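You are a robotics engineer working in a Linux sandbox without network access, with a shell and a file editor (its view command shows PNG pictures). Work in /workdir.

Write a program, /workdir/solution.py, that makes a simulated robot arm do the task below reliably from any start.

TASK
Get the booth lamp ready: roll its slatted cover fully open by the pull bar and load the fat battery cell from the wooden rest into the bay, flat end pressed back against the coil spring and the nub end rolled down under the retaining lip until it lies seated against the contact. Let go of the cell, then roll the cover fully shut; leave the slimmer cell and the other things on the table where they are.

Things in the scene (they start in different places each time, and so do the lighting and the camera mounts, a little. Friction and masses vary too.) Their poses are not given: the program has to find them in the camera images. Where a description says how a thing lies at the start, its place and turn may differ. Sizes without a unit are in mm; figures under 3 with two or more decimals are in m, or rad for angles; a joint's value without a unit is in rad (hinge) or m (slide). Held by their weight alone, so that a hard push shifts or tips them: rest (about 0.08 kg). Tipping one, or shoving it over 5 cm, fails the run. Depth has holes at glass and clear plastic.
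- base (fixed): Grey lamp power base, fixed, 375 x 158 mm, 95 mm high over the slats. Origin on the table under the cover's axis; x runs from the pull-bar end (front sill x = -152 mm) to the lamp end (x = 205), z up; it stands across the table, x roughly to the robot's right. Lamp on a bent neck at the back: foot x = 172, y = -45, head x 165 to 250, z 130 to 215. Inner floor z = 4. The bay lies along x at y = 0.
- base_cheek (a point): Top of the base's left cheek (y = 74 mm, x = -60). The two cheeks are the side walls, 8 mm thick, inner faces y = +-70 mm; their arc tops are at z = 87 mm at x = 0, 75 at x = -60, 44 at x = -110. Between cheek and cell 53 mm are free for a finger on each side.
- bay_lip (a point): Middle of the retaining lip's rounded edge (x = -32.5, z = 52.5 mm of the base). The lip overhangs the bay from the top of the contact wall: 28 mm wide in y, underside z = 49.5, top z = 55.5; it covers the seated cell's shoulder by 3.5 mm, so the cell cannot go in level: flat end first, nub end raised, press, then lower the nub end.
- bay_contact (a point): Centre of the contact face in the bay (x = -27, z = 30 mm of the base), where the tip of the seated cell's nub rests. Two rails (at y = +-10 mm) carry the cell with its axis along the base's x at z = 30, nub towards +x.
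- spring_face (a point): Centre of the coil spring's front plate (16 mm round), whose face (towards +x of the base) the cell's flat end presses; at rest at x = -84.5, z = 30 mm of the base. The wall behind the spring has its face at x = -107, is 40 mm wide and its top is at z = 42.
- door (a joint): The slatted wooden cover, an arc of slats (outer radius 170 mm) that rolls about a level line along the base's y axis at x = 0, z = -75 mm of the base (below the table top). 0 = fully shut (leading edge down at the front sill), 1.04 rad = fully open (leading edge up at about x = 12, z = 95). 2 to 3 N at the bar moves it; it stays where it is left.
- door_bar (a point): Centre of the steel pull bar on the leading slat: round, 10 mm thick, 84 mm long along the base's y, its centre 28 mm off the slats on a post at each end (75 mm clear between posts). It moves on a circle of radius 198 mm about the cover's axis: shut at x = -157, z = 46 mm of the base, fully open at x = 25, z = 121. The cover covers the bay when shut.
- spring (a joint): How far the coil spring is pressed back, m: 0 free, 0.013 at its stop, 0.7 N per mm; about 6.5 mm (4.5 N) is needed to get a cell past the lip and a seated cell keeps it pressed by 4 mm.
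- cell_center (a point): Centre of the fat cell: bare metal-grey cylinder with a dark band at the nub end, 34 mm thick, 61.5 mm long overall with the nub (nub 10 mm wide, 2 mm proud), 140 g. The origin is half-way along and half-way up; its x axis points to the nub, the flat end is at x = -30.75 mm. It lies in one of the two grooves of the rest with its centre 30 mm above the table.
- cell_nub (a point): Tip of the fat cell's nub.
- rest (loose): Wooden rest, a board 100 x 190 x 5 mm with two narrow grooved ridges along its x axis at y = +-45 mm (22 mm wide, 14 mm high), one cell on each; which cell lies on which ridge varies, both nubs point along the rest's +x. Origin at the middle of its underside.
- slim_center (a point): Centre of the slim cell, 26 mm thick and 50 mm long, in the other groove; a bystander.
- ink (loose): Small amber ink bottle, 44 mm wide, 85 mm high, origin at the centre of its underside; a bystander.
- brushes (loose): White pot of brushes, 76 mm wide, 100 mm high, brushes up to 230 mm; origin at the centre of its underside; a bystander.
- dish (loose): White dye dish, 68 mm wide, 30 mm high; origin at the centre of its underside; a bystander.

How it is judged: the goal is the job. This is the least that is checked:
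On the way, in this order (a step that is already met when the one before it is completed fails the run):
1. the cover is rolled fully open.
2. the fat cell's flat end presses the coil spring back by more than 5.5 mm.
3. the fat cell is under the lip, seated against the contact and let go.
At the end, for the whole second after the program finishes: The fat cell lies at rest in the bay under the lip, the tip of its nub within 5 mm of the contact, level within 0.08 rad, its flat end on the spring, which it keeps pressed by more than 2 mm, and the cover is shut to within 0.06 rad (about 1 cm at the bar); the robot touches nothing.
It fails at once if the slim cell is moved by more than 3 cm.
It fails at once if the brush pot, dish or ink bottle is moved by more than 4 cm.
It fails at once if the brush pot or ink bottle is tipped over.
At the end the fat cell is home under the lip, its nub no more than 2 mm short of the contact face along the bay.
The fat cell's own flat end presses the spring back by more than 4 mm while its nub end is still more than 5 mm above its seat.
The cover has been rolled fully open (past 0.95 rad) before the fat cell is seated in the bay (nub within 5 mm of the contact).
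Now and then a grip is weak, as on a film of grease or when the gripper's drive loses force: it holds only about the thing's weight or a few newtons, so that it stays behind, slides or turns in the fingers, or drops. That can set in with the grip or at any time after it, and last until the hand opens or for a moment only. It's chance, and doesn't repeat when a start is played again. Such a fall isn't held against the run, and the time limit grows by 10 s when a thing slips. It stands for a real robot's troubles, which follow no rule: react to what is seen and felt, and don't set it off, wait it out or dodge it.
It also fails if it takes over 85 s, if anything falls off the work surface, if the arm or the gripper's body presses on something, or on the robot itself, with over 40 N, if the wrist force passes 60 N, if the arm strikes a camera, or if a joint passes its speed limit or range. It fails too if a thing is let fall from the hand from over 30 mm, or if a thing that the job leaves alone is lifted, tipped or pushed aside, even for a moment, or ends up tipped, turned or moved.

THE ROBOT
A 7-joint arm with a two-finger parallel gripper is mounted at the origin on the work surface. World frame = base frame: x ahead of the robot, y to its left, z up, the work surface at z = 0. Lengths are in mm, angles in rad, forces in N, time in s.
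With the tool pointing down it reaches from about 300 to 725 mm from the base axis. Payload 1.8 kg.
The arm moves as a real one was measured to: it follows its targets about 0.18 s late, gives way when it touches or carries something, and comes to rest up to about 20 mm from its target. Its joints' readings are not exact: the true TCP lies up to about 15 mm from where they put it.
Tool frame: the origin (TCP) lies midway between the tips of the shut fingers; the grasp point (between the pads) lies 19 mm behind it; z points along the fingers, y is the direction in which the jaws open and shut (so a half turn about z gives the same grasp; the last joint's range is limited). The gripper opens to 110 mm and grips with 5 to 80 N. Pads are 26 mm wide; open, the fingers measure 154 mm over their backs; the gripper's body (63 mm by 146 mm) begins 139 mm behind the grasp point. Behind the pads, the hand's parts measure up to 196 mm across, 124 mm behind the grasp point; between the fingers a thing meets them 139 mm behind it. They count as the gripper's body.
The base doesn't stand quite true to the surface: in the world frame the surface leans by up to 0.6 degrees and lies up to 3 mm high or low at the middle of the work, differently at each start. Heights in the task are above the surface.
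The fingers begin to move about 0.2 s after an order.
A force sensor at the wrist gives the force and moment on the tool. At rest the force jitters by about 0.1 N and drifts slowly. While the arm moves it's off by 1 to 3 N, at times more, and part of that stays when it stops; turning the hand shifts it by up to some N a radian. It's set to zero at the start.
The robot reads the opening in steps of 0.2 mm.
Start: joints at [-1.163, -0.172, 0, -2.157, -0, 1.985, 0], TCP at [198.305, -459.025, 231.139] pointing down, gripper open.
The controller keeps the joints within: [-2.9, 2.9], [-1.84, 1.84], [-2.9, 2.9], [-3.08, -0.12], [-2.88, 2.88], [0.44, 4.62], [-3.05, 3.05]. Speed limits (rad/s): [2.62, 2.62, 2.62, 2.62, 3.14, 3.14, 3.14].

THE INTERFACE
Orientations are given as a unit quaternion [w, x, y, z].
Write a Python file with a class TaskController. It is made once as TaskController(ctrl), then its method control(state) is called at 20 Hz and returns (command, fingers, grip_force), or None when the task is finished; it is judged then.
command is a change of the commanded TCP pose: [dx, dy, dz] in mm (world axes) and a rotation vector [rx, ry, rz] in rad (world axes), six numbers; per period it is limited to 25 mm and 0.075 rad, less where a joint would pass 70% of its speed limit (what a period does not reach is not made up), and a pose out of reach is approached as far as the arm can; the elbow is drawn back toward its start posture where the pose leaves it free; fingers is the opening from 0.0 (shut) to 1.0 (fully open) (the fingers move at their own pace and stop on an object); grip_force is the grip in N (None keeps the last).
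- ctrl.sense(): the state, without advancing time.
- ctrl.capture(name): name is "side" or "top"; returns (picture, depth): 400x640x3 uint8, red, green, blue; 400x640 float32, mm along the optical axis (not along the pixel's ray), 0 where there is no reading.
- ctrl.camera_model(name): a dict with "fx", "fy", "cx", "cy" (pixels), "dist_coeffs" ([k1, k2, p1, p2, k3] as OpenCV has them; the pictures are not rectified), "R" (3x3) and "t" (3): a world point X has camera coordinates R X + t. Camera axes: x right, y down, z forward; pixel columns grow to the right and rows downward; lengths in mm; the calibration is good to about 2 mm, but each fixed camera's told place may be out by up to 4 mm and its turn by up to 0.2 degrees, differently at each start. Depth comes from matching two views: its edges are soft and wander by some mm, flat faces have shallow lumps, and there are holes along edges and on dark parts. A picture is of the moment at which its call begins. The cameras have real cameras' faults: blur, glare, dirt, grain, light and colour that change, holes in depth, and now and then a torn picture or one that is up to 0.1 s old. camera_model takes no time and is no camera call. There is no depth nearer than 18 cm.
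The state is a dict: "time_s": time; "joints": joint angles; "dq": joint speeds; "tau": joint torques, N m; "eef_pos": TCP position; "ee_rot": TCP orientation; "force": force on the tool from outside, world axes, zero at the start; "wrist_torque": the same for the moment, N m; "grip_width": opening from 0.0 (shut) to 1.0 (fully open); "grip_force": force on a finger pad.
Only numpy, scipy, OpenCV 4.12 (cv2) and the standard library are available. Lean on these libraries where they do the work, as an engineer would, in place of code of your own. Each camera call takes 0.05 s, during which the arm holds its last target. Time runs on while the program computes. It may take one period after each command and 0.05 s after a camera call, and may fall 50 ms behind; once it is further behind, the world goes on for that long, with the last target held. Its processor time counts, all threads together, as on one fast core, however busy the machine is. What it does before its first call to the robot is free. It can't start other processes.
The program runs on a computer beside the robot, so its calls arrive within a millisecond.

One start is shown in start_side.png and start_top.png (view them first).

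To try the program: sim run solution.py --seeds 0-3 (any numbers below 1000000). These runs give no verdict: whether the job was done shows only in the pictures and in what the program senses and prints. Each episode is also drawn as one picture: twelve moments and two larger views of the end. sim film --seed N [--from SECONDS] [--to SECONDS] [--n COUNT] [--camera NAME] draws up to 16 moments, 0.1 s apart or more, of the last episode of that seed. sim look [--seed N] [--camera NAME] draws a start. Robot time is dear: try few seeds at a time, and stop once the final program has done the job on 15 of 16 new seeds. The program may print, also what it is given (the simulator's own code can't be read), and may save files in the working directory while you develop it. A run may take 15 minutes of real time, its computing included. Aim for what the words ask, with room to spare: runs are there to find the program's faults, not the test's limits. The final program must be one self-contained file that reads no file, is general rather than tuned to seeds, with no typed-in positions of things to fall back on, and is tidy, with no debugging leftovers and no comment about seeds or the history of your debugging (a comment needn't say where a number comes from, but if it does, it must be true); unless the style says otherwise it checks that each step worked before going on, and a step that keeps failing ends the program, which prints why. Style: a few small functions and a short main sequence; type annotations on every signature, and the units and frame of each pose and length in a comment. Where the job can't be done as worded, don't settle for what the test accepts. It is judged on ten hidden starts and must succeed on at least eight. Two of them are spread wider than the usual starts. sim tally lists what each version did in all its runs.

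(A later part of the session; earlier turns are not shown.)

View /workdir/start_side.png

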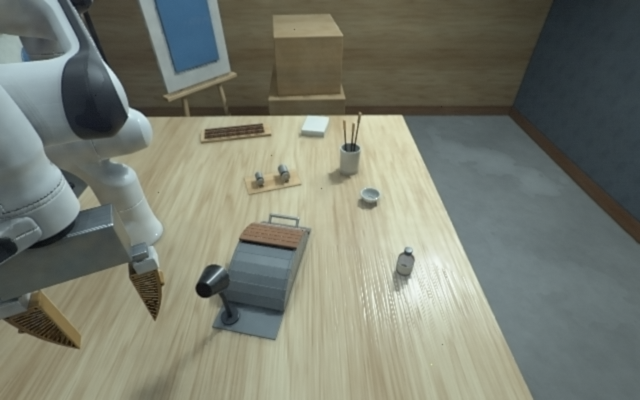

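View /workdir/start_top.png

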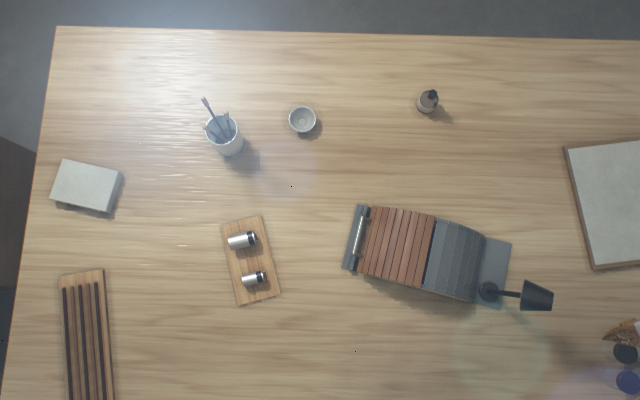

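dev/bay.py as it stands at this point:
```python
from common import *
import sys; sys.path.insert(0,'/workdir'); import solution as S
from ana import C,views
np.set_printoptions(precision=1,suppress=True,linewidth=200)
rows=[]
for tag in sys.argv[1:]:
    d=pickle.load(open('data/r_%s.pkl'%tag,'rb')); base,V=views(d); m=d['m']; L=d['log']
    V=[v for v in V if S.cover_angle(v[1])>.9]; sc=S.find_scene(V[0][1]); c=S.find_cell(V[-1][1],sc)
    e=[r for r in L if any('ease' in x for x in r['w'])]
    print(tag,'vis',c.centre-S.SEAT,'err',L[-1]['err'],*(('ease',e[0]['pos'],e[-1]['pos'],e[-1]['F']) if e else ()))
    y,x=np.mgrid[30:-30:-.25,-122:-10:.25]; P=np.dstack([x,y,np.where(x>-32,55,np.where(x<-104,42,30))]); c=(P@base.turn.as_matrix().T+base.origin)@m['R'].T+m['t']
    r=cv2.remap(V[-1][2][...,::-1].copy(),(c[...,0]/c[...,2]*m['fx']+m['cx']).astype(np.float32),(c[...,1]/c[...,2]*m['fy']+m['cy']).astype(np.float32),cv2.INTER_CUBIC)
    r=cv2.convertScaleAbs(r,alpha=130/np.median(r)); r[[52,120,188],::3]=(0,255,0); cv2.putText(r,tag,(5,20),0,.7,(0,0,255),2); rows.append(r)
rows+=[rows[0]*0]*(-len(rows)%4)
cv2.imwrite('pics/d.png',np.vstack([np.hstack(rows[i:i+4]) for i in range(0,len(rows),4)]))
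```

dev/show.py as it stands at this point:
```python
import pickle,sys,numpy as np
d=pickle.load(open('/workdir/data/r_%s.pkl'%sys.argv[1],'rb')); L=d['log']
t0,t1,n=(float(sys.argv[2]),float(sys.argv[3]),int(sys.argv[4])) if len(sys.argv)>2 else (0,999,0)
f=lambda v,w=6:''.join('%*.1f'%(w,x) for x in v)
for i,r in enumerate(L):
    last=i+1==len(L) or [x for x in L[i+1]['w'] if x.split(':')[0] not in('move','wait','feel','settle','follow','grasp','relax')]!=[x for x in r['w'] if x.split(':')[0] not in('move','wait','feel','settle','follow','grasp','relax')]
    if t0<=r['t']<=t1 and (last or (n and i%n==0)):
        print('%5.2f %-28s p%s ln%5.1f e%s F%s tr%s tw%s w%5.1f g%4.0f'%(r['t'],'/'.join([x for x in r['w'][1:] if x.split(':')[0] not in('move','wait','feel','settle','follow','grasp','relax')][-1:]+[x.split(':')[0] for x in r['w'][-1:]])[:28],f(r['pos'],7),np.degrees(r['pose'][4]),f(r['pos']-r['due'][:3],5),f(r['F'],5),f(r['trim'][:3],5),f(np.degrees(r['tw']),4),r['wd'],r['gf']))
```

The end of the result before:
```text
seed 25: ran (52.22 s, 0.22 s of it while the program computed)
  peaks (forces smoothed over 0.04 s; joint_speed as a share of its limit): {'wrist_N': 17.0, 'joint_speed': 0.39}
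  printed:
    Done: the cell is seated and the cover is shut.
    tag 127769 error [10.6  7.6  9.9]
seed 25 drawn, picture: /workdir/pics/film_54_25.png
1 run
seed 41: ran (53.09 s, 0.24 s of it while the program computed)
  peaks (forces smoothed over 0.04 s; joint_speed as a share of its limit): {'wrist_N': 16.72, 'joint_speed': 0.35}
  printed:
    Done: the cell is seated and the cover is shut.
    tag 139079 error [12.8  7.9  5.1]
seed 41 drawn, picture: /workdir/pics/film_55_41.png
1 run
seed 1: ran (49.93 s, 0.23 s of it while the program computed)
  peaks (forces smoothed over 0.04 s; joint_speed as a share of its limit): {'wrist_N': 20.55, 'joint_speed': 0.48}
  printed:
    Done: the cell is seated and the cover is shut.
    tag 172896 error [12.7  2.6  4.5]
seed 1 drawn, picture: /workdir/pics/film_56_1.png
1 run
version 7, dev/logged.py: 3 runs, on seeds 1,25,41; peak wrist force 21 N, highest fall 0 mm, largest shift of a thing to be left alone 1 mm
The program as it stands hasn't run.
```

```bash
cd /workdir; python3 dev/bay.py 127769 139079 172896; python3 dev/show.py 127769 16 40 0; python3 dev/show.py 172896 18 22 1;  python3 dev/show.py 139079 24 38 3
```

View /workdir/pics/d.png

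```text
127769 vis [-1.1  1.9 -1.2] err [10.6  7.6  9.9] ease [-68.4  -2.   19. ] [-58.8   0.3  17.6] [-2.5 -0.8  0.7]
139079 vis [ 0.3  0.7 -0.4] err [12.8  7.9  5.1] ease [-69.3  -1.8  20. ] [-59.5   0.2  19.5] [-2.4 -0.7  0.6]
172896 vis [ 1.6 -1.9  0.6] err [12.7  2.6  4.5] ease [-68.5  -0.6  20.8] [-59.1   0.2  20.5] [-2.9  0.6  1.6]
16.00 look:608/follow              p   71.8 -202.0  249.1 ln  0.0 e  1.5 -2.4  1.7 F  0.8 -2.0 -0.6 tr  0.3 -4.9  5.0 tw-0.9-0.5 0.9 w 28.9 g   0
16.10 look:609/follow              p   71.8 -214.2  250.2 ln  0.0 e -1.4 -2.9  1.4 F -0.6 -1.6 -0.4 tr  0.5 -4.6  4.8 tw-0.9-0.6 0.9 w 28.9 g   0
18.61 touch_lip:430/follow         p  -33.9   -0.4   60.6 ln  0.0 e  1.5 -0.4 -1.1 F -0.6 -0.1 -0.8 tr  0.7  0.6  3.7 tw 0.2 0.6 0.5 w 66.0 g   0
18.86 touch_lip:431/follow         p  -34.8   -3.1   40.0 ln  0.0 e  0.7 -3.1 -5.0 F -0.8 -0.6 -1.5 tr  0.1  1.8  6.2 tw 0.5 0.5 0.4 w 66.0 g   0
20.11 touch_lip:433/follow         p  -35.4   24.5   42.6 ln  0.0 e  0.1  0.4  0.1 F  0.3 -0.8  0.7 tr -5.0  2.1  2.5 tw-0.9 0.7-0.0 w 66.0 g   0
20.66 touch_lip:434/follow         p  -37.9   10.0   37.9 ln  0.0 e -2.4 -0.3 -4.6 F  0.0 -0.6 -0.8 tr -4.2  1.3  4.0 tw 0.7 0.5 0.0 w 66.0 g   0
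21.26 touch_lip:435/follow         p  -36.4   -5.5   42.0 ln  0.0 e -0.9  2.3 -0.6 F  0.1  0.9  0.1 tr -0.9  1.2  5.3 tw 0.3 0.4 0.1 w 66.0 g   0
21.71 touch_lip:437/follow         p  -35.1   -8.5   52.2 ln  0.0 e  1.2 -0.5 -1.1 F -0.2 -0.0  0.0 tr -1.2  1.7  4.8 tw-0.7 0.4 0.1 w 66.0 g   0
24.16 pick_cell:473/follow         p -458.6  -67.1   76.0 ln  3.0 e -2.4 -6.2 -1.7 F -1.3 -0.6 -0.1 tr -1.6  1.8  4.4 tw 0.3-0.5-1.3 w 60.0 g   0
24.41 pick_cell:474/follow         p -457.4  -64.3   61.3 ln  3.0 e  3.0 -2.9 -3.8 F  0.5  0.3 -0.9 tr -2.5  4.8  7.3 tw 0.7-0.5-1.0 w 60.0 g   0
25.21 pick_cell:476/follow         p -462.9  -56.7   26.5 ln  3.0 e  0.0 -3.0 -1.5 F -0.4  0.0 -0.4 tr -3.7  7.2  5.3 tw 0.5-0.3-0.9 w 60.0 g   0
25.51 pick_cell:478/follow         p -462.3  -51.0   17.5 ln  3.0 e  1.1  0.5 -0.8 F -0.1 -0.2  0.0 tr -4.7  7.3  6.4 tw 0.5-0.2-0.7 w 60.0 g   0
26.01 pick_cell:482/follow         p -462.8  -50.2   17.9 ln  3.0 e  0.6  1.1  0.6 F  1.3 -0.8  2.8 tr -4.4  6.2  5.6 tw 0.1 0.1-0.8 w 30.6 g  50
28.56 press_spring:495/follow      p  -56.5   -4.7   75.7 ln-35.0 e -2.0 -4.0 -2.7 F  1.4 -0.0 -1.6 tr -3.2  5.5  6.8 tw 0.8-1.1-0.2 w 30.6 g  50
29.41 press_spring:496/follow      p  -48.6    1.6   65.2 ln-35.0 e  0.3  1.6  1.6 F  0.0  0.3 -1.1 tr  2.9  3.2  6.5 tw 0.4-0.7-0.1 w 30.6 g  50
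30.01 press_spring:498/follow      p  -45.0   -0.0   56.4 ln-35.0 e -1.0 -0.0 -0.1 F -0.2 -0.6 -0.9 tr  3.1  3.5  5.0 tw 0.4-0.4-0.1 w 30.6 g  50
30.26 press_spring:499/follow      p  -44.1    0.4   54.9 ln-35.0 e  0.0  0.6 -0.5 F -1.6 -1.2  2.1 tr  3.1  3.2  5.2 tw 0.3-0.4-0.1 w 30.6 g  50
30.36 press_spring:500/follow      p  -44.1    0.4   55.1 ln-35.0 e  0.7  0.6 -1.7 F -0.5 -0.6  0.3 tr  2.9  3.0  6.0 tw 0.3-0.4-0.1 w 30.6 g  50
31.36 press_spring:501/follow      p  -60.1   -2.0   49.9 ln-35.0 e  0.4 -2.0  1.7 F  0.9 -1.0  1.3 tr  1.0  1.5  7.6 tw-0.1-0.6-0.2 w 30.6 g  50
32.81 press_spring:502/follow      p  -77.1   -3.5   55.8 ln-35.0 e -1.4 -1.5  6.4 F 10.7 -2.0  8.0 tr-37.4  8.4 -3.0 tw 0.4 2.1 0.5 w 30.6 g  50
35.16 roll_under_lip:518/follow    p  -68.2   -1.9   19.7 ln  0.0 e -0.4 -1.9  0.7 F 12.6 -0.3  1.0 tr-42.2  1.3  2.7 tw-0.3 1.8 0.7 w 30.6 g  50
35.56 roll_under_lip:520/follow    p  -68.4   -2.0   19.0 ln  0.0 e -0.0 -2.0  1.1 F 13.2 -0.6  2.2 tr-41.9  6.7  2.2 tw-0.3 1.9 0.6 w 30.6 g  50
36.91 ease_to_contact:526/follow   p  -58.8    0.3   17.6 ln  0.0 e  0.5  0.3 -0.2 F -2.5 -0.8  0.7 tr  8.6  5.9  6.5 tw-0.7-0.9-0.0 w 30.6 g  50
37.11 let_go:401/relax             p  -58.7    0.2   17.8 ln  0.0 e -0.0 -0.1  0.1 F -3.2 -0.3  0.1 tr  2.1  5.0  6.8 tw-0.7-1.3-0.1 w 30.6 g  50
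37.61 let_go:403/follow            p  -57.7    1.2   18.6 ln  0.0 e  1.1  1.1  0.8 F -0.0 -0.2  0.9 tr  1.6  4.3  6.3 tw-0.8-1.3 0.0 w 52.5 g   0
38.11 let_go:404/follow            p  -59.3    3.0   36.2 ln  0.0 e -0.5  2.9 -2.4 F -0.1  1.1 -0.3 tr  1.1  2.5  6.9 tw-0.4-1.5-0.1 w 52.5 g   0
18.00 touch_lip:430/follow         p  -34.1   -3.0  121.2 ln  0.0 e  0.5 -2.3 -4.1 F -0.3 -0.5 -1.6 tr -0.1 -1.2  3.0 tw 0.7 0.8 0.6 w 66.0 g   0
18.05 touch_lip:430/follow         p  -34.5   -4.2  107.8 ln  0.0 e  0.4 -3.8 -5.1 F -0.8  0.1 -1.9 tr -0.1 -1.2  3.1 tw 0.9 0.8 0.7 w 66.0 g   0
18.10 touch_lip:430/follow         p  -34.9   -4.8   96.4 ln  0.0 e  0.2 -4.5 -4.8 F -0.3  0.1 -1.9 tr -0.1 -1.1  3.2 tw 1.1 0.8 0.7 w 66.0 g   0
18.15 touch_lip:430/follow         p  -35.0   -4.5   86.8 ln  0.0 e  0.2 -4.3 -3.5 F -1.1 -0.1 -1.7 tr -0.1 -1.0  3.3 tw 1.1 0.7 0.7 w 66.0 g   0
18.20 touch_lip:430/follow         p  -34.9   -3.4   78.5 ln  0.0 e  0.4 -3.3 -1.9 F -0.4  0.4 -0.6 tr -0.1 -0.9  3.3 tw 1.1 0.7 0.7 w 66.0 g   0
18.25 touch_lip:430/follow         p  -34.8   -2.1   70.9 ln  0.0 e  0.6 -2.1 -0.6 F -0.1  0.3  0.1 tr -0.1 -0.8  3.3 tw 1.1 0.7 0.7 w 66.0 g   0
18.30 touch_lip:430/follow         p  -34.6   -1.2   63.6 ln  0.0 e  0.8 -1.2 -0.3 F -0.8  0.8 -0.7 tr -0.1 -0.8  3.3 tw 1.0 0.7 0.7 w 66.0 g   0
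18.35 touch_lip:431/follow         p  -34.7   -1.1   56.6 ln  0.0 e  0.8 -1.1 -1.1 F -0.4  0.7 -0.7 tr -0.2 -0.7  3.4 tw 1.0 0.7 0.7 w 66.0 g   0
18.40 touch_lip:431/follow         p  -34.9   -1.8   50.1 ln  0.0 e  0.6 -1.8 -2.5 F  0.3  0.7 -1.6 tr -0.2 -0.6  3.6 tw 1.1 0.7 0.7 w 66.0 g   0
18.45 touch_lip:431/follow         p  -35.1   -3.1   45.0 ln  0.0 e  0.4 -3.1 -4.1 F -0.9 -0.6 -1.7 tr -0.3 -0.3  4.0 tw 1.2 0.7 0.7 w 66.0 g   0
18.50 touch_lip:431/follow         p  -35.2   -4.4   41.7 ln  0.0 e  0.3 -4.4 -5.0 F -0.7 -0.9 -1.7 tr -0.3  0.3  4.6 tw 1.4 0.6 0.7 w 66.0 g   0
18.55 touch_lip:431/follow         p  -35.2   -5.0   40.6 ln  0.0 e  0.3 -5.0 -4.7 F -0.5 -0.6 -1.6 tr -0.4  1.1  5.4 tw 1.5 0.6 0.7 w 66.0 g   0
18.60 touch_lip:431/follow         p  -35.1   -4.7   40.8 ln  0.0 e  0.4 -4.7 -3.5 F -0.5 -0.8 -0.6 tr -0.4  2.0  6.1 tw 1.5 0.6 0.7 w 66.0 g   0
18.65 touch_lip:433/follow         p  -35.0   -3.8   41.4 ln  0.0 e  0.5 -3.8 -2.3 F  0.0  0.0  0.0 tr -0.5  2.6  6.5 tw 1.4 0.6 0.7 w 66.0 g   0
18.70 touch_lip:433/follow         p  -34.9   -2.7   42.0 ln  0.0 e  0.6 -2.7 -1.2 F  0.3  0.3  0.5 tr -0.6  3.1  6.7 tw 1.3 0.6 0.7 w 66.0 g   0
18.75 touch_lip:433/follow         p  -35.0   -2.0   42.5 ln  0.0 e  0.5 -2.0 -0.5 F  0.3  0.2  0.6 tr -0.7  3.4  6.8 tw 1.2 0.6 0.7 w 66.0 g   0
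18.80 touch_lip:433/follow         p  -35.3   -1.5   42.7 ln  0.0 e  0.2 -2.0 -0.1 F  0.1  0.1  0.0 tr -0.7  3.7  6.8 tw 1.2 0.6 0.7 w 66.0 g   0
18.85 touch_lip:433/follow         p  -35.5   -1.1   42.9 ln  0.0 e -0.0 -2.2  0.2 F -0.2  0.3  0.1 tr -0.7  4.1  6.8 tw 1.1 0.6 0.7 w 66.0 g   0
18.90 touch_lip:433/follow         p  -35.6   -0.4   43.4 ln  0.0 e -0.1 -2.4  0.7 F  0.3 -0.2  0.1 tr -0.7  4.5  6.7 tw 1.1 0.6 0.7 w 66.0 g   0
18.95 touch_lip:433/follow         p  -35.6    0.9   44.1 ln  0.0 e -0.1 -2.1  1.6 F  0.0  0.1 -0.5 tr -0.7  4.9  6.4 tw 0.9 0.6 0.7 w 66.0 g   0
19.00 touch_lip:433/follow         p  -35.5    2.7   45.2 ln  0.0 e -0.0 -1.3  2.7 F -0.2 -0.3 -0.3 tr -0.7  5.1  6.0 tw 0.8 0.6 0.7 w 66.0 g   0
19.05 touch_lip:433/follow         p  -35.3    4.8   46.3 ln  0.0 e  0.2 -0.4  3.8 F -0.2  0.0  0.0 tr -0.7  5.1  5.4 tw 0.6 0.6 0.6 w 66.0 g   0
19.10 touch_lip:433/follow         p  -35.2    6.7   47.1 ln  0.0 e  0.3  0.4  4.5 F -0.1  0.3  0.3 tr -0.8  5.1  4.6 tw 0.5 0.6 0.6 w 66.0 g   0
19.15 touch_lip:433/follow         p  -35.3    8.0   47.2 ln  0.0 e  0.2  0.5  4.7 F  0.5  0.1  0.0 tr -0.8  5.0  3.6 tw 0.4 0.6 0.6 w 66.0 g   0
19.20 touch_lip:433/follow         p  -35.4    8.8   46.7 ln  0.0 e  0.1  0.2  4.2 F  0.2 -0.1  0.5 tr -0.8  5.0  2.9 tw 0.5 0.6 0.6 w 66.0 g   0
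19.25 touch_lip:433/follow         p  -35.6    9.3   45.7 ln  0.0 e -0.1 -0.5  3.2 F  0.3  0.3  0.6 tr -0.8  5.0  2.4 tw 0.5 0.6 0.6 w 66.0 g   0
19.30 touch_lip:433/follow         p  -35.7    9.9   44.6 ln  0.0 e -0.2 -1.1  2.1 F  0.2 -0.2 -0.4 tr -0.8  5.2  2.0 tw 0.5 0.5 0.6 w 66.0 g   0
19.35 touch_lip:433/follow         p  -35.8   10.8   43.7 ln  0.0 e -0.3 -1.4  1.2 F -0.1 -0.2 -0.4 tr -0.7  5.5  1.8 tw 0.6 0.5 0.6 w 66.0 g   0
19.40 touch_lip:433/follow         p  -35.7   12.1   43.1 ln  0.0 e -0.2 -1.3  0.6 F  0.5  0.0 -0.4 tr -0.7  5.7  1.7 tw 0.6 0.5 0.6 w 66.0 g   0
19.45 touch_lip:433/follow         p  -35.5   14.1   43.0 ln  0.0 e  0.0 -0.5  0.5 F  0.5 -0.1  0.1 tr -0.7  5.7  1.6 tw 0.6 0.5 0.5 w 66.0 g   0
19.50 touch_lip:433/follow         p  -35.2   16.3   43.2 ln  0.0 e  0.3  0.5  0.7 F -0.2  0.1  0.3 tr -0.8  5.7  1.5 tw 0.5 0.5 0.5 w 66.0 g   0
19.55 touch_lip:433/follow         p  -35.0   18.4   43.5 ln  0.0 e  0.5  1.4  1.0 F  0.1  0.3 -0.1 tr -0.8  5.4  1.3 tw 0.4 0.6 0.5 w 66.0 g   0
19.60 touch_lip:433/follow         p  -34.9   20.0   43.6 ln  0.0 e  0.6  1.8  1.1 F  0.2  0.2  0.6 tr -1.0  5.1  1.1 tw 0.4 0.6 0.5 w 66.0 g   0
19.65 touch_lip:434/follow         p  -34.9   20.6   43.4 ln  0.0 e  0.0  0.0  0.0 F  0.1 -2.4  2.3 tr -1.0  5.1  1.1 tw 0.4 0.6 0.5 w 66.0 g   2
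19.70 touch_lip:434/follow         p  -34.9   20.5   43.0 ln  0.0 e  0.0 -0.2 -0.3 F -0.3 -3.6  2.6 tr -1.0  5.2  1.1 tw 0.4 0.5 0.5 w 66.0 g   2
19.75 touch_lip:434/follow         p  -35.0   20.4   42.9 ln  0.0 e -0.0 -0.2 -0.4 F -0.3 -3.3  2.7 tr -1.0  5.2  1.2 tw 0.4 0.5 0.5 w 66.0 g   2
19.80 touch_lip:434/follow         p  -34.8   20.4   42.9 ln  0.0 e  0.1 -0.0 -0.4 F -0.5 -3.3  2.5 tr -1.0  5.2  1.2 tw 0.4 0.5 0.5 w 66.0 g   2
19.85 touch_lip:434/follow         p  -34.7   20.3   42.9 ln  0.0 e  0.2  0.5 -0.5 F -1.0 -2.9  2.1 tr -1.0  5.1  1.3 tw 0.4 0.5 0.5 w 66.0 g   2
19.90 touch_lip:434/follow         p  -34.6   19.9   42.7 ln  0.0 e  0.3  1.3 -0.7 F -0.6 -1.2  1.3 tr -1.0  5.0  1.3 tw 0.5 0.5 0.4 w 66.0 g   1
19.95 touch_lip:434/follow         p  -34.4   18.9   42.1 ln  0.0 e  0.5  2.1 -1.3 F -0.1  0.5  0.4 tr -1.1  4.7  1.5 tw 0.5 0.5 0.4 w 66.0 g   0
20.00 touch_lip:434/follow         p  -34.2   17.1   41.2 ln  0.0 e  0.8  2.6 -2.2 F -0.0  0.5  0.2 tr -1.2  4.4  1.8 tw 0.7 0.4 0.4 w 66.0 g   0
20.05 touch_lip:434/follow         p  -34.0   14.4   40.1 ln  0.0 e  0.9  2.5 -3.3 F -0.2  0.2 -0.1 tr -1.3  4.1  2.2 tw 0.9 0.4 0.4 w 66.0 g   0
20.10 touch_lip:434/follow         p  -34.0   10.9   39.2 ln  0.0 e  1.0  1.8 -4.1 F -0.4  0.2 -0.8 tr -1.6  3.9  2.7 tw 1.0 0.3 0.4 w 66.0 g   0
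20.15 touch_lip:434/follow         p  -34.0    7.3   38.9 ln  0.0 e  0.9  1.1 -4.5 F -0.1 -0.4 -0.0 tr -1.7  3.8  3.2 tw 1.1 0.3 0.5 w 66.0 g   0
20.20 touch_lip:435/follow         p  -34.2    4.2   39.3 ln  0.0 e  0.8  0.5 -4.1 F -0.6 -0.1  0.1 tr -1.8  3.7  3.8 tw 1.2 0.2 0.5 w 66.0 g   0
20.25 touch_lip:435/follow         p  -34.3    1.7   40.2 ln  0.0 e  0.6  0.3 -3.2 F -0.1  0.0 -0.2 tr -1.9  3.7  4.2 tw 1.1 0.2 0.5 w 66.0 g   0
20.30 touch_lip:435/follow         p  -34.5    0.1   41.5 ln  0.0 e  0.4  0.4 -1.9 F  0.0 -0.3 -0.3 tr -2.0  3.6  4.5 tw 1.0 0.2 0.5 w 66.0 g   0
20.35 touch_lip:435/follow         p  -34.7   -1.0   42.8 ln  0.0 e  0.3  0.7 -0.6 F  0.2  0.2  0.2 tr -2.1  3.5  4.6 tw 0.9 0.2 0.5 w 66.0 g   0
20.40 touch_lip:435/follow         p  -34.9   -2.2   43.7 ln  0.0 e  0.1  0.9  0.3 F  0.1 -0.1  0.3 tr -2.1  3.4  4.5 tw 0.8 0.2 0.5 w 66.0 g   0
20.45 touch_lip:435/follow         p  -35.1   -3.7   44.0 ln  0.0 e -0.2  0.7  0.6 F -0.1  0.8 -0.1 tr -2.0  3.3  4.4 tw 0.8 0.2 0.5 w 66.0 g   0
20.50 touch_lip:435/follow         p  -35.4   -5.7   43.7 ln  0.0 e -0.4  0.1  0.3 F -0.2  0.4  0.2 tr -2.0  3.3  4.4 tw 0.9 0.2 0.4 w 66.0 g   0
20.55 touch_lip:435/follow         p  -35.5   -7.8   43.1 ln  0.0 e -0.6 -0.8 -0.3 F  0.1 -0.1  0.2 tr -1.9  3.4  4.4 tw 1.0 0.1 0.4 w 66.0 g   0
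20.60 touch_lip:435/follow         p  -35.5   -9.7   42.5 ln  0.0 e -0.6 -1.4 -0.9 F  0.0  0.3 -0.5 tr -1.8  3.6  4.6 tw 1.0 0.1 0.4 w 66.0 g   1
20.65 touch_lip:435/follow         p  -35.2   -9.5   42.6 ln  0.0 e -0.3 -0.0 -0.8 F -0.6  1.5  0.3 tr -1.7  3.6  4.8 tw 0.9 0.1 0.4 w 66.0 g   1
20.70 touch_lip:435/follow         p  -35.2   -9.2   43.1 ln  0.0 e -0.2  1.4 -0.3 F -0.1  1.0  0.3 tr -1.7  3.3  4.8 tw 0.8 0.1 0.4 w 66.0 g   0
20.75 touch_lip:435/follow         p  -35.1   -9.4   43.5 ln  0.0 e -0.2  2.5  0.1 F  0.0  1.1  0.1 tr -1.6  2.8  4.8 tw 0.7 0.1 0.4 w 66.0 g   0
20.80 touch_lip:437/follow         p  -35.0  -15.4   43.7 ln  0.0 e  0.0  0.0  0.0 F -0.2  3.2 -0.4 tr -1.6  2.8  4.8 tw 0.7 0.1 0.4 w 66.0 g   2
20.85 touch_lip:437/follow         p  -35.1  -15.4   44.1 ln  0.0 e -0.1  0.0  0.4 F -0.5  3.6 -0.1 tr -1.6  2.8  4.7 tw 0.5 0.2 0.3 w 66.0 g   2
20.90 touch_lip:437/follow         p  -35.2  -15.2   44.6 ln  0.0 e -0.1  0.2  0.8 F  0.2  2.5 -0.5 tr -1.6  2.8  4.7 tw 0.2 0.2 0.3 w 66.0 g   2
20.95 touch_lip:437/follow         p  -35.3  -14.6   45.2 ln  0.0 e -0.2  0.4  1.4 F  0.3  0.6  0.5 tr -1.6  2.7  4.5 tw 0.1 0.2 0.3 w 66.0 g   0
21.00 touch_lip:437/follow         p  -35.4  -14.1   45.4 ln  0.0 e -0.4 -0.2  1.4 F -0.2 -0.3  0.0 tr -1.6  2.7  4.4 tw 0.1 0.3 0.2 w 66.0 g   0
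21.05 touch_lip:437/follow         p  -35.4  -13.1   46.1 ln  0.0 e -0.4 -0.9  0.8 F -0.1 -0.5 -0.3 tr -1.6  2.8  4.4 tw-0.0 0.3 0.2 w 66.0 g   0
21.10 touch_lip:437/follow         p  -35.3  -11.3   47.3 ln  0.0 e -0.2 -0.7 -0.2 F -0.1 -0.3 -0.3 tr -1.5  2.9  4.4 tw-0.2 0.3 0.1 w 66.0 g   0
21.15 touch_lip:437/follow         p  -35.0   -9.1   49.2 ln  0.0 e  0.1 -0.1 -1.4 F -0.2 -0.2 -1.1 tr -1.5  2.9  4.5 tw-0.3 0.4 0.1 w 66.0 g   0
21.20 touch_lip:437/follow         p  -34.7   -7.0   51.8 ln  0.0 e  0.3  0.8 -2.5 F -0.5 -0.1 -1.1 tr -1.6  2.8  4.8 tw-0.3 0.4 0.1 w 66.0 g   0
21.25 pick_cell:473/follow         p  -34.6   -5.3   55.2 ln  0.0 e  0.5  1.7 -2.9 F  0.3  0.1 -0.9 tr -1.6  2.7  5.0 tw-0.3 0.4 0.0 w 66.0 g   0
21.30 pick_cell:473/follow         p  -34.5   -4.1   59.0 ln  0.0 e  0.6  2.4 -2.4 F  0.1  0.8 -0.0 tr -1.7  2.4  5.3 tw-0.2 0.4-0.0 w 66.0 g   0
21.35 pick_cell:473/follow         p  -34.4   -3.4   63.1 ln  0.0 e  0.6  2.7 -0.9 F -0.1  0.2  0.2 tr -1.8  2.1  5.4 tw-0.2 0.4-0.0 w 66.0 g   0
21.40 pick_cell:473/follow         p  -34.4   -3.1   66.7 ln  0.0 e  0.7  2.8  0.8 F  0.4  0.0  0.7 tr -1.9  1.8  5.3 tw-0.2 0.4-0.0 w 66.0 g   0
21.45 pick_cell:473/follow         p  -34.4   -3.2   69.6 ln  0.0 e  0.7  2.5  1.9 F  0.3 -0.2  0.6 tr -1.9  1.5  5.2 tw-0.3 0.4-0.0 w 66.0 g   0
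21.50 pick_cell:473/follow         p  -34.4   -3.5   71.9 ln  0.0 e  0.7  2.1  2.0 F  0.0 -0.3  0.3 tr -2.0  1.4  5.1 tw-0.4 0.4-0.0 w 62.2 g   0
21.55 pick_cell:473/follow         p  -34.6   -3.8   73.7 ln  0.0 e  0.8  1.7  1.0 F -0.2 -0.0  0.4 tr -2.0  1.3  5.0 tw-0.4 0.4-0.0 w 60.7 g   0
21.60 pick_cell:473/follow         p  -35.0   -4.4   75.4 ln  0.0 e  0.9  1.2 -0.9 F  0.5 -0.6 -0.4 tr -2.1  1.2  5.0 tw-0.4 0.4-0.1 w 60.2 g   0
21.65 pick_cell:473/follow         p  -35.9   -5.3   77.6 ln  0.0 e  1.0  0.3 -3.0 F  0.2  0.3 -0.7 tr -2.1  1.2  5.1 tw-0.3 0.3-0.2 w 60.0 g   0
21.70 pick_cell:473/follow         p  -37.4   -6.1   81.0 ln  0.0 e  1.1 -0.4 -4.5 F  0.7 -0.1 -0.5 tr -2.1  1.2  5.3 tw-0.1 0.2-0.4 w 60.0 g   0
< truncated lines 105-112 >
... tw 1.0-0.6-1.4 w 60.0 g   0
24.37 pick_cell:476/follow         p -369.3  -44.3   66.8 ln  0.0 e  0.3 -1.1  1.2 F  0.1  0.1  0.5 tr -0.7  6.5  7.5 tw 0.7-0.6-1.4 w 60.0 g   0
24.52 pick_cell:476/follow         p -369.6  -44.1   66.2 ln  0.0 e  0.1 -0.9  3.0 F -0.2 -0.3  0.8 tr -0.7  6.9  6.6 tw 0.6-0.5-1.3 w 60.0 g   0
24.67 pick_cell:476/follow         p -369.1  -42.6   59.4 ln  0.0 e  0.6  0.6  3.6 F  0.1 -0.3  0.5 tr -0.8  6.9  5.8 tw 0.5-0.4-1.3 w 60.0 g   0
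24.82 pick_cell:476/follow         p -369.9  -41.0   46.1 ln  0.0 e -0.2  2.2  1.5 F -0.7  0.8 -0.1 tr -0.9  6.4  5.2 tw 0.5-0.4-1.2 w 60.0 g   0
24.97 pick_cell:476/follow         p -370.4  -41.4   31.5 ln  0.0 e -0.7  1.8 -1.1 F  0.0  0.5 -0.1 tr -0.7  5.5  5.3 tw 0.5-0.3-1.2 w 60.0 g   0
25.02 pick_cell:476/follow         p -370.2  -41.7   27.6 ln  0.0 e -0.5  1.5 -1.4 F  0.9  0.7 -0.0 tr -0.6  5.3  5.4 tw 0.6-0.3-1.2 w 60.0 g   0
25.12 pick_cell:478/follow         p -369.7  -41.9   22.2 ln  0.0 e  0.1  1.3 -1.2 F -0.1  0.1 -0.5 tr -0.6  4.8  5.7 tw 0.6-0.2-1.2 w 60.0 g   0
25.27 pick_cell:478/follow         p -369.4  -41.6   19.4 ln  0.0 e  0.4  1.6 -0.1 F  0.0  0.6 -0.1 tr -0.8  3.6  5.9 tw 0.5-0.1-1.2 w 60.0 g   0
25.42 pick_cell:478/follow         p -370.1  -41.5   19.2 ln  0.0 e -0.4  1.7  0.7 F -0.3  0.4  0.1 tr -0.7  1.7  5.5 tw 0.4-0.0-1.2 w 60.0 g   0
25.57 pick_cell:478/follow         p -370.3  -42.1   17.9 ln  0.0 e -0.6  1.1 -0.3 F -0.3  0.5  0.3 tr -0.3  0.6  5.4 tw 0.3 0.0-1.1 w 60.0 g   0
25.72 pick_cell:478/follow         p -369.6  -42.6   16.7 ln  0.0 e  0.2  0.6 -1.4 F -0.1  0.1  0.1 tr -0.3  0.1  6.2 tw 0.3 0.1-1.1 w 60.0 g   0
25.87 pick_cell:478/follow         p -369.4  -42.5   16.7 ln  0.0 e  0.3  0.7 -1.4 F -0.0  0.2  0.1 tr -0.4 -0.4  7.8 tw 0.3 0.2-1.1 w 60.0 g   0
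26.02 pick_cell:478/follow         p -369.8  -42.5   16.8 ln  0.0 e -0.0  0.7 -1.3 F -0.1  0.1  0.2 tr -0.5 -1.0  9.1 tw 0.2 0.3-1.0 w 60.0 g   0
26.07 pick_cell:478/follow         p -369.9  -42.4   17.1 ln  0.0 e -0.1  0.8 -1.0 F -0.2  0.1 -0.0 tr -0.5 -1.2  9.4 tw 0.2 0.3-1.0 w 60.0 g   0
26.17 pick_cell:482/follow         p -369.9  -42.0   17.8 ln  0.0 e -0.2  1.2 -0.2 F  0.2 -0.3  0.1 tr -0.4 -1.7  9.5 tw 0.1 0.3-1.0 w 60.0 g   0
26.32 pick_cell:482/follow         p -369.5  -42.0   18.6 ln  0.0 e  0.2  1.2  0.5 F  0.3  0.0 -0.1 tr -0.4 -2.8  9.3 tw 0.1 0.4-1.0 w 60.0 g   0
26.47 pick_cell:482/follow         p -369.6  -43.1   18.0 ln  0.0 e  0.2  0.1 -0.1 F  0.7 -0.7 -0.8 tr -0.6 -3.0  9.3 tw 0.1 0.4-0.9 w 30.6 g  50
26.57 pick_cell:482/follow         p -369.7  -43.6   17.8 ln  0.0 e  0.0 -0.4 -0.3 F  0.0 -0.0 -0.6 tr -0.6 -2.9  9.4 tw 0.1 0.4-0.9 w 30.6 g  50
26.62 press_spring:495/follow      p -369.7  -43.6   17.8 ln  0.0 e  0.0 -0.4 -0.3 F -0.1 -0.5 -0.4 tr -0.6 -2.8  9.4 tw 0.1 0.5-0.9 w 30.6 g  50
26.77 press_spring:495/follow      p -369.6  -43.5   17.9 ln  0.0 e  0.1 -0.3 -0.4 F  0.1 -0.1 -1.3 tr -0.6 -2.7  9.5 tw 0.0 0.5-0.9 w 30.6 g  50
26.92 press_spring:495/follow      p -369.4  -41.5   21.6 ln  0.0 e  0.3  1.7 -1.6 F  0.3  0.2 -2.8 tr -0.7 -2.8  9.7 tw-0.3 0.4-0.9 w 30.6 g  50
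27.07 press_spring:495/follow      p -370.4  -39.5   35.2 ln  0.0 e -0.6  3.7 -1.5 F -0.4  0.5 -3.3 tr -0.7 -3.2  9.9 tw-0.8 0.2-0.8 w 30.6 g  50
27.22 press_spring:495/follow      p -369.8  -42.0   59.0 ln -0.8 e -0.0  1.2  0.2 F -0.3  0.8 -2.5 tr -0.6 -3.3  9.9 tw-0.9 0.2-0.8 w 30.6 g  50
27.37 press_spring:495/follow      p -366.7  -44.6   89.1 ln -4.3 e  0.2 -1.7  2.0 F -1.0 -0.5 -1.0 tr -0.7 -3.3  9.8 tw-0.8 0.1-0.6 w 30.6 g  50
27.52 press_spring:495/follow      p -351.4  -43.8  114.1 ln -8.4 e -5.5 -3.8  6.5 F -2.0 -0.7  2.1 tr -0.5 -3.1  9.6 tw-0.6-0.8 0.3 w 30.6 g  50
27.67 press_spring:495/follow      p -313.4  -37.1  121.7 ln-12.7 e  0.4 -1.4  3.0 F  0.6  0.9 -0.4 tr -0.4 -3.0  9.4 tw-0.8-0.6 1.2 w 30.6 g  50
27.82 press_spring:495/follow      p -274.4  -33.2  122.7 ln-17.1 e  2.2 -2.5 -2.1 F  0.8 -0.7 -0.6 tr -0.5 -2.9  9.4 tw-0.7-0.3 1.5 w 30.6 g  50
27.97 press_spring:495/follow      p -239.3  -28.8  128.5 ln-21.4 e -2.2 -3.4  0.3 F -0.1  0.3 -0.7 tr -0.4 -2.7  9.4 tw-0.7-0.3 1.4 w 30.6 g  50
28.12 press_spring:495/follow      p -197.4  -20.5  133.2 ln-25.5 e -0.0 -0.4  3.5 F  0.9  0.4 -1.3 tr -0.4 -2.7  9.3 tw-1.0-0.3 1.4 w 30.6 g  50
28.27 press_spring:495/follow      p -156.9  -14.3  132.0 ln-29.2 e  1.7  0.5  3.5 F  1.6  1.5 -1.0 tr -0.5 -2.7  9.1 tw-1.2-0.4 1.5 w 30.6 g  50
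28.42 press_spring:495/follow      p -123.3  -12.5  125.7 ln-32.2 e -0.6 -2.5  1.8 F  0.9 -0.8 -1.8 tr -0.5 -2.6  9.0 tw-1.0-0.3 1.6 w 30.6 g  50
28.57 press_spring:495/follow      p  -91.4   -9.7  117.7 ln-34.2 e  0.1 -3.9  3.1 F -0.7 -0.4 -2.3 tr -0.4 -2.4  8.9 tw-0.6-0.1 1.8 w 30.6 g  50
28.72 press_spring:495/follow      p  -66.6   -5.5  102.3 ln-34.9 e  1.5 -2.9  2.3 F  1.6  0.1  0.1 tr -0.6 -2.1  8.6 tw-0.4-0.2 1.8 w 30.6 g  50
28.87 press_spring:495/follow      p  -55.3   -4.6   80.7 ln-34.9 e -0.1 -3.7 -2.2 F  1.6  0.6 -2.3 tr -0.6 -1.6  8.7 tw 0.3-0.3 1.2 w 30.6 g  50
28.92 press_spring:495/follow      p  -53.8   -4.8   74.5 ln-35.0 e -0.8 -4.2 -3.3 F  1.0  0.1 -2.7 tr -0.6 -1.3  8.9 tw 0.5-0.4 1.0 w 30.6 g  50
29.02 press_spring:496/follow      p  -52.3   -4.9   66.3 ln-35.0 e -1.9 -4.7 -3.7 F -0.0 -0.0 -2.6 tr -0.3 -0.2  9.6 tw 0.8-0.4 0.8 w 30.6 g  50
29.17 press_spring:496/follow      p  -51.0   -4.4   63.5 ln-35.0 e -2.0 -4.3 -1.3 F  0.2 -0.0 -0.8 tr  0.7  2.2 10.7 tw 0.8-0.5 0.7 w 30.6 g  50
29.32 press_spring:496/follow      p  -50.2   -3.3   63.7 ln-35.0 e -1.6 -3.3  0.4 F  0.3 -0.3 -1.5 tr  1.9  4.2 10.8 tw 0.6-0.6 0.7 w 30.6 g  50
29.47 press_spring:496/follow      p  -49.8   -2.6   63.9 ln-35.0 e -1.3 -2.6  0.9 F  0.4 -0.2 -1.6 tr  3.1  6.1 10.1 tw 0.5-0.6 0.7 w 30.6 g  50
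29.62 press_spring:496/follow      p  -49.1   -2.0   64.1 ln-35.0 e -0.7 -2.0  1.2 F  0.5  0.0 -1.3 tr  3.7  7.7  9.1 tw 0.4-0.6 0.7 w 30.6 g  50
29.67 press_spring:496/follow      p  -48.9   -1.8   64.1 ln-35.0 e -0.4 -1.8  1.2 F  0.5 -0.0 -1.4 tr  3.8  8.2  8.7 tw 0.4-0.6 0.7 w 30.6 g  50
29.77 press_spring:498/follow      p  -48.7   -1.4   63.8 ln-35.0 e -0.2 -1.4  0.9 F  0.1  0.2  0.3 tr  3.8  8.9  8.2 tw 0.3-0.6 0.7 w 30.6 g  50
29.92 press_spring:498/follow      p  -48.4   -0.9   62.3 ln-35.0 e -0.5 -0.9  0.4 F  0.0  0.1  0.2 tr  4.0  9.7  7.9 tw 0.3-0.6 0.7 w 30.6 g  50
30.07 press_spring:498/follow      p  -46.6   -0.1   60.0 ln-35.0 e -0.4 -0.1  0.5 F -0.5 -0.1  0.0 tr  4.3  9.9  7.7 tw 0.3-0.6 0.6 w 30.6 g  50
30.17 press_spring:498/follow      p  -44.8    0.6   58.1 ln-35.0 e  0.1  0.6  0.4 F -0.3 -0.2  0.5 tr  4.3  9.7  7.6 tw 0.3-0.5 0.6 w 30.6 g  50
30.22 press_spring:499/follow      p  -44.3    0.8   57.3 ln-35.0 e  0.0  0.0  0.0 F -2.7 -1.6  5.7 tr  4.3  9.7  7.6 tw 0.3-0.5 0.6 w 30.6 g  50
30.37 press_spring:499/follow      p  -44.6    1.4   57.6 ln-35.0 e -0.1  0.6  0.1 F -1.5 -0.3  2.0 tr  4.3  9.5  7.5 tw 0.2-0.5 0.5 w 30.6 g  50
30.42 press_spring:499/follow      p  -44.6    1.5   57.6 ln-35.0 e  0.1  0.8 -0.2 F -1.1 -0.2  1.2 tr  4.3  9.3  7.5 tw 0.2-0.5 0.5 w 30.6 g  50
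30.52 press_spring:500/follow      p  -44.6    1.6   57.7 ln-35.0 e  1.0  1.2 -1.3 F -0.9 -0.2  0.7 tr  3.9  8.6  8.2 tw 0.2-0.5 0.5 w 30.6 g  50
30.67 press_spring:501/follow      p  -45.0    1.7   57.8 ln-35.0 e  1.5  1.6 -2.2 F  0.1  0.4  0.2 tr  2.7  7.1 10.2 tw 0.2-0.5 0.5 w 30.6 g  50
30.82 press_spring:501/follow      p  -47.2    1.9   57.9 ln-35.0 e  1.1  1.9 -1.3 F  0.1  0.4  0.5 tr  2.0  5.4 11.9 tw 0.1-0.5 0.3 w 30.6 g  50
30.97 press_spring:501/follow      p  -51.0    2.2   58.0 ln-35.0 e -0.0  2.2  0.5 F -0.1 -0.2  0.1 tr  1.8  3.4 12.0 tw 0.1-0.5-0.1 w 30.6 g  50
31.12 press_spring:501/follow      p  -54.2    2.2   57.9 ln-35.0 e -0.3  2.2  2.4 F  0.1  0.1  0.3 tr  1.9  1.3 10.4 tw 0.2-0.5-0.3 w 30.6 g  50
31.27 press_spring:501/follow      p  -56.3    0.1   56.1 ln-35.0 e  0.6  0.1  2.6 F  0.3 -0.2  0.3 tr  1.8  0.7  9.0 tw 0.3-0.4-0.3 w 30.6 g  50
31.42 press_spring:501/follow      p  -58.9   -1.8   53.2 ln-35.0 e  0.9 -1.8  1.8 F -0.1 -0.2  0.2 tr  1.4  1.4  7.9 tw 0.4-0.3-0.3 w 30.6 g  50
31.57 press_spring:501/follow      p  -61.4   -2.8   50.5 ln-35.0 e  1.4 -2.8  1.1 F  1.2 -0.3  1.2 tr  0.9  2.8  7.3 tw 0.4-0.2-0.3 w 30.6 g  50
31.72 press_spring:502/follow      p  -61.5   -2.9   49.8 ln-35.0 e -0.0 -0.1 -0.4 F  1.8 -0.0  1.6 tr -6.7  2.9  8.2 tw 0.4-0.1-0.3 w 30.6 g  50
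31.87 press_spring:502/follow      p  -61.7   -2.7   49.9 ln-35.0 e -0.2  0.1 -0.2 F  2.2 -0.2  1.0 tr-13.6  2.8  8.8 tw 0.3-0.1-0.3 w 30.6 g  50
32.02 press_spring:502/follow      p  -64.7   -2.7   50.1 ln-35.0 e -3.2  0.2 -0.1 F  3.8 -0.5  1.6 tr-16.9  2.5  9.7 tw 0.2-0.0-0.4 w 30.6 g  50
32.17 press_spring:502/follow      p  -67.4   -3.0   51.2 ln-35.0 e -4.2 -0.1  1.1 F  5.3 -0.0  2.6 tr-20.4  2.5 10.1 tw 0.1 0.3-0.4 w 30.6 g  50
32.32 press_spring:502/follow      p  -70.3   -3.6   53.3 ln-35.0 e -4.4 -0.7  3.2 F  6.3  0.1  2.9 tr-23.6  2.9  9.5 tw 0.1 0.6-0.3 w 30.6 g  50
32.47 press_spring:502/follow      p  -73.2   -4.0   55.3 ln-35.0 e -4.7 -1.2  5.2 F  6.9  0.3  3.5 tr-26.7  3.8  8.0 tw 0.0 0.8-0.2 w 30.6 g  50
32.62 press_spring:502/follow      p  -75.7   -4.3   56.5 ln-35.0 e -4.3 -1.4  6.3 F  7.7  0.1  3.9 tr-29.8  5.1  5.7 tw 0.0 1.0-0.2 w 30.6 g  50
32.77 press_spring:502/follow      p  -77.4   -4.2   56.6 ln-35.0 e -3.3 -1.4  6.5 F  8.9 -0.5  5.6 tr-32.4  6.3  2.6 tw 0.2 1.4-0.0 w 30.6 g  50
32.92 press_spring:502/follow      p  -78.1   -4.1   56.8 ln-35.0 e -1.9 -1.3  6.6 F  9.9 -1.1  7.6 tr-35.7  7.1 -0.2 tw 0.3 1.9 0.1 w 30.6 g  50
33.07 press_spring:502/follow      p  -78.4   -4.1   56.9 ln-35.0 e -0.9 -1.2  6.7 F 10.8 -1.2  8.2 tr-38.9  7.5 -2.8 tw 0.5 2.2 0.3 w 30.6 g  50
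33.12 press_spring:502/follow      p  -78.5   -4.1   56.9 ln-35.0 e -0.7 -1.2  6.8 F 11.0 -1.3  9.0 tr-39.9  7.7 -3.7 tw 0.5 2.3 0.3 w 30.6 g  50
33.22 roll_under_lip:518/follow    p  -78.7   -4.0   57.0 ln-34.6 e -0.5 -1.2  6.8 F 11.6 -1.6  9.3 tr-41.4  7.9 -5.6 tw 0.6 2.5 0.4 w 30.6 g  50
33.37 roll_under_lip:518/follow    p  -78.8   -4.0   57.0 ln-32.9 e -0.3 -1.2  6.8 F 12.2 -2.5 10.8 tr-43.1  8.0 -8.4 tw 0.6 2.9 0.4 w 30.6 g  50
33.52 roll_under_lip:518/follow    p  -78.6   -3.7   57.0 ln-30.0 e  0.1 -1.3  7.0 F 11.4 -2.0  9.3 tr-45.7  8.5-11.4 tw 0.6 3.9 0.4 w 30.6 g  50
33.67 roll_under_lip:518/follow    p  -77.7   -1.5   55.4 ln-26.6 e  0.9  0.1  5.9 F 12.3 -2.5 12.3 tr-48.1  8.4-12.6 tw 0.2 5.4 0.8 w 30.6 g  50
33.82 roll_under_lip:518/follow    p  -74.5    3.5   50.9 ln-24.0 e  3.8  4.3  2.5 F 13.2 -1.7 10.8 tr-51.5  6.6-12.2 tw-0.0 6.1 1.2 w 30.6 g  50
33.97 roll_under_lip:518/follow    p  -72.0    7.1   46.7 ln-21.4 e  4.1  7.3  0.3 F 13.5 -0.6 10.4 tr-53.6  3.1-10.6 tw-0.1 5.8 1.2 w 30.6 g  50
34.12 roll_under_lip:518/follow    p  -71.4    7.1   44.6 ln-18.6 e  2.1  7.1  0.7 F 14.4  1.3  8.6 tr-52.8 -1.1 -9.0 tw-0.6 5.4 1.0 w 30.6 g  50
34.27 roll_under_lip:518/follow    p  -70.8    6.5   42.5 ln-15.7 e  1.2  6.5  1.3 F 14.0  1.6  8.7 tr-52.0 -4.6 -7.7 tw-1.0 5.1 0.8 w 30.6 g  50
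34.42 roll_under_lip:518/follow    p  -69.7    3.1   38.4 ln-12.8 e  1.5  3.1  0.2 F 15.0  1.3  7.3 tr-51.7 -6.7 -6.6 tw-0.9 4.7 0.8 w 30.6 g  50
34.57 roll_under_lip:518/follow    p  -68.3   -1.0   32.5 ln-10.0 e  2.0 -1.0 -2.6 F 14.1  0.7  6.0 tr-51.2 -6.7 -4.5 tw-0.5 4.2 1.0 w 30.6 g  50
34.72 roll_under_lip:518/follow    p  -68.2   -1.6   29.9 ln -7.4 e  0.9 -1.6 -2.1 F 13.8 -0.2  4.9 tr-49.5 -5.6 -2.2 tw-0.2 3.7 1.0 w 30.6 g  50
34.87 roll_under_lip:518/follow    p  -68.2   -1.8   27.3 ln -5.0 e  0.2 -1.8 -1.7 F 13.3 -0.9  5.0 tr-48.3 -4.2 -0.2 tw-0.0 3.4 0.9 w 30.6 g  50
35.02 roll_under_lip:518/follow    p  -68.4   -1.8   24.7 ln -2.9 e -0.1 -1.8 -1.7 F 13.3 -0.4  4.4 tr-47.9 -2.5  1.6 tw 0.1 3.0 0.8 w 30.6 g  50
35.17 roll_under_lip:518/follow    p  -68.6   -1.8   22.4 ln -1.4 e -0.3 -1.8 -1.6 F 13.4 -0.8  3.9 tr-47.1 -0.9  3.3 tw 0.1 2.8 0.7 w 30.6 g  50
35.32 roll_under_lip:518/follow    p  -68.9   -1.9   21.2 ln -0.4 e -0.4 -1.9 -0.9 F 13.1 -1.5  2.9 tr-46.8  0.4  4.8 tw 0.2 2.6 0.5 w 30.6 g  50
35.47 roll_under_lip:518/follow    p  -69.1   -1.9   20.6 ln  0.0 e -0.4 -1.9 -0.1 F 12.4 -1.2  1.5 tr-47.0  1.9  5.6 tw 0.3 2.5 0.4 w 30.6 g  50
35.62 roll_under_lip:520/follow    p  -69.2   -1.9   20.2 ln  0.0 e -0.3 -1.9  0.3 F 13.1 -0.7  0.7 tr-47.0  3.6  5.7 tw 0.2 2.5 0.4 w 30.6 g  50
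35.77 roll_under_lip:520/follow    p  -69.3   -1.8   20.1 ln  0.0 e -0.1 -1.8  0.4 F 13.2 -1.0  0.9 tr-46.9  5.3  5.6 tw 0.2 2.6 0.3 w 30.6 g  50
35.87 roll_under_lip:520/follow    p  -69.3   -1.8   20.0 ln  0.0 e -0.1 -1.8  0.5 F 13.3 -0.8  0.9 tr-46.7  6.4  5.6 tw 0.2 2.6 0.3 w 30.6 g  50
35.92 ease_to_contact:526/follow   p  -69.3   -1.8   20.0 ln  0.0 e -0.1 -1.8  0.4 F 13.2 -1.0  1.1 tr-44.2  6.8  5.7 tw 0.2 2.6 0.3 w 30.6 g  50
36.07 ease_to_contact:526/follow   p  -69.2   -1.8   19.9 ln  0.0 e  0.1 -1.8  0.4 F 12.1 -1.0  1.0 tr-36.7  7.9  5.8 tw 0.2 2.5 0.2 w 30.6 g  50
36.22 ease_to_contact:526/follow   p  -69.0   -1.8   19.7 ln  0.0 e  0.2 -1.8  0.1 F  9.8 -0.7  0.8 tr-29.4  9.2  6.0 tw 0.2 2.0 0.2 w 30.6 g  50
36.37 ease_to_contact:526/follow   p  -68.3   -1.7   19.6 ln  0.0 e  0.9 -1.7 -0.0 F  8.1 -1.1  0.6 tr-23.2 10.3  6.2 tw 0.2 1.4 0.1 w 30.6 g  50
36.52 ease_to_contact:526/follow   p  -65.7   -1.4   19.5 ln  0.0 e  3.1 -1.4 -0.0 F  6.6 -0.6  0.5 tr-19.5 11.4  6.4 tw 0.1 1.0 0.1 w 30.6 g  50
36.67 ease_to_contact:526/follow   p  -63.6   -0.9   19.5 ln  0.0 e  3.3 -0.9 -0.1 F  5.1 -0.8  0.3 tr-15.3 11.7  6.5 tw 0.1 0.6 0.1 w 30.6 g  50
36.82 ease_to_contact:526/follow   p  -61.8   -0.4   19.4 ln  0.0 e  3.1 -0.4 -0.2 F  4.1 -0.4 -0.3 tr-11.0 11.8  6.6 tw 0.0 0.3 0.1 w 30.6 g  50
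36.97 ease_to_contact:526/follow   p  -59.8   -0.1   19.4 ln  0.0 e  3.1 -0.1 -0.2 F  2.2 -0.2  0.1 tr -6.7 11.8  6.7 tw 0.0-0.1 0.1 w 30.6 g  50
37.12 ease_to_contact:526/follow   p  -59.7    0.1   19.4 ln  0.0 e  1.3  0.1 -0.2 F  0.2 -0.3  0.2 tr  0.5 11.6  6.8 tw-0.0-0.5 0.1 w 30.6 g  50
37.27 ease_to_contact:526/follow   p  -59.6    0.1   19.4 ln  0.0 e  0.5  0.1 -0.1 F -1.9 -0.5  0.9 tr  6.7 11.3  7.2 tw-0.1-0.9 0.1 w 30.6 g  50
37.32 ease_to_contact:526/follow   p  -59.5    0.2   19.5 ln  0.0 e  0.4  0.2 -0.1 F -2.4 -0.7  0.6 tr  8.4 11.2  7.3 tw-0.1-1.1 0.0 w 30.6 g  50
37.42 let_go:401/relax             p  -59.4    0.2   19.5 ln  0.0 e  0.0  0.0  0.0 F -3.9 -0.9  0.9 tr  4.9  9.8  8.7 tw-0.1-1.4 0.0 w 30.6 g  50
37.52 let_go:401/relax             p  -59.5    0.3   19.5 ln  0.0 e -0.0  0.1  0.0 F -3.4 -1.2  0.8 tr  1.6  8.3 10.0 tw-0.1-1.6 0.0 w 30.6 g  50
37.57 let_go:403/follow            p  -59.6    0.3   19.5 ln  0.0 e  0.0  0.0  0.0 F -2.2 -0.7  0.8 tr  1.6  8.3 10.0 tw-0.1-1.6 0.0 w 30.6 g  50
37.72 let_go:403/follow            p  -59.7    0.3   19.5 ln  0.0 e -0.1  0.0  0.0 F -1.4 -0.7  0.7 tr  1.6  8.3 10.0 tw-0.1-1.6 0.0 w 30.6 g  50
37.87 let_go:403/follow            p  -59.4    0.8   19.9 ln  0.0 e  0.2  0.6  0.4 F -0.2 -0.1  1.0 tr  1.6  8.2  9.9 tw-0.2-1.6 0.0 w 48.0 g   0
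```

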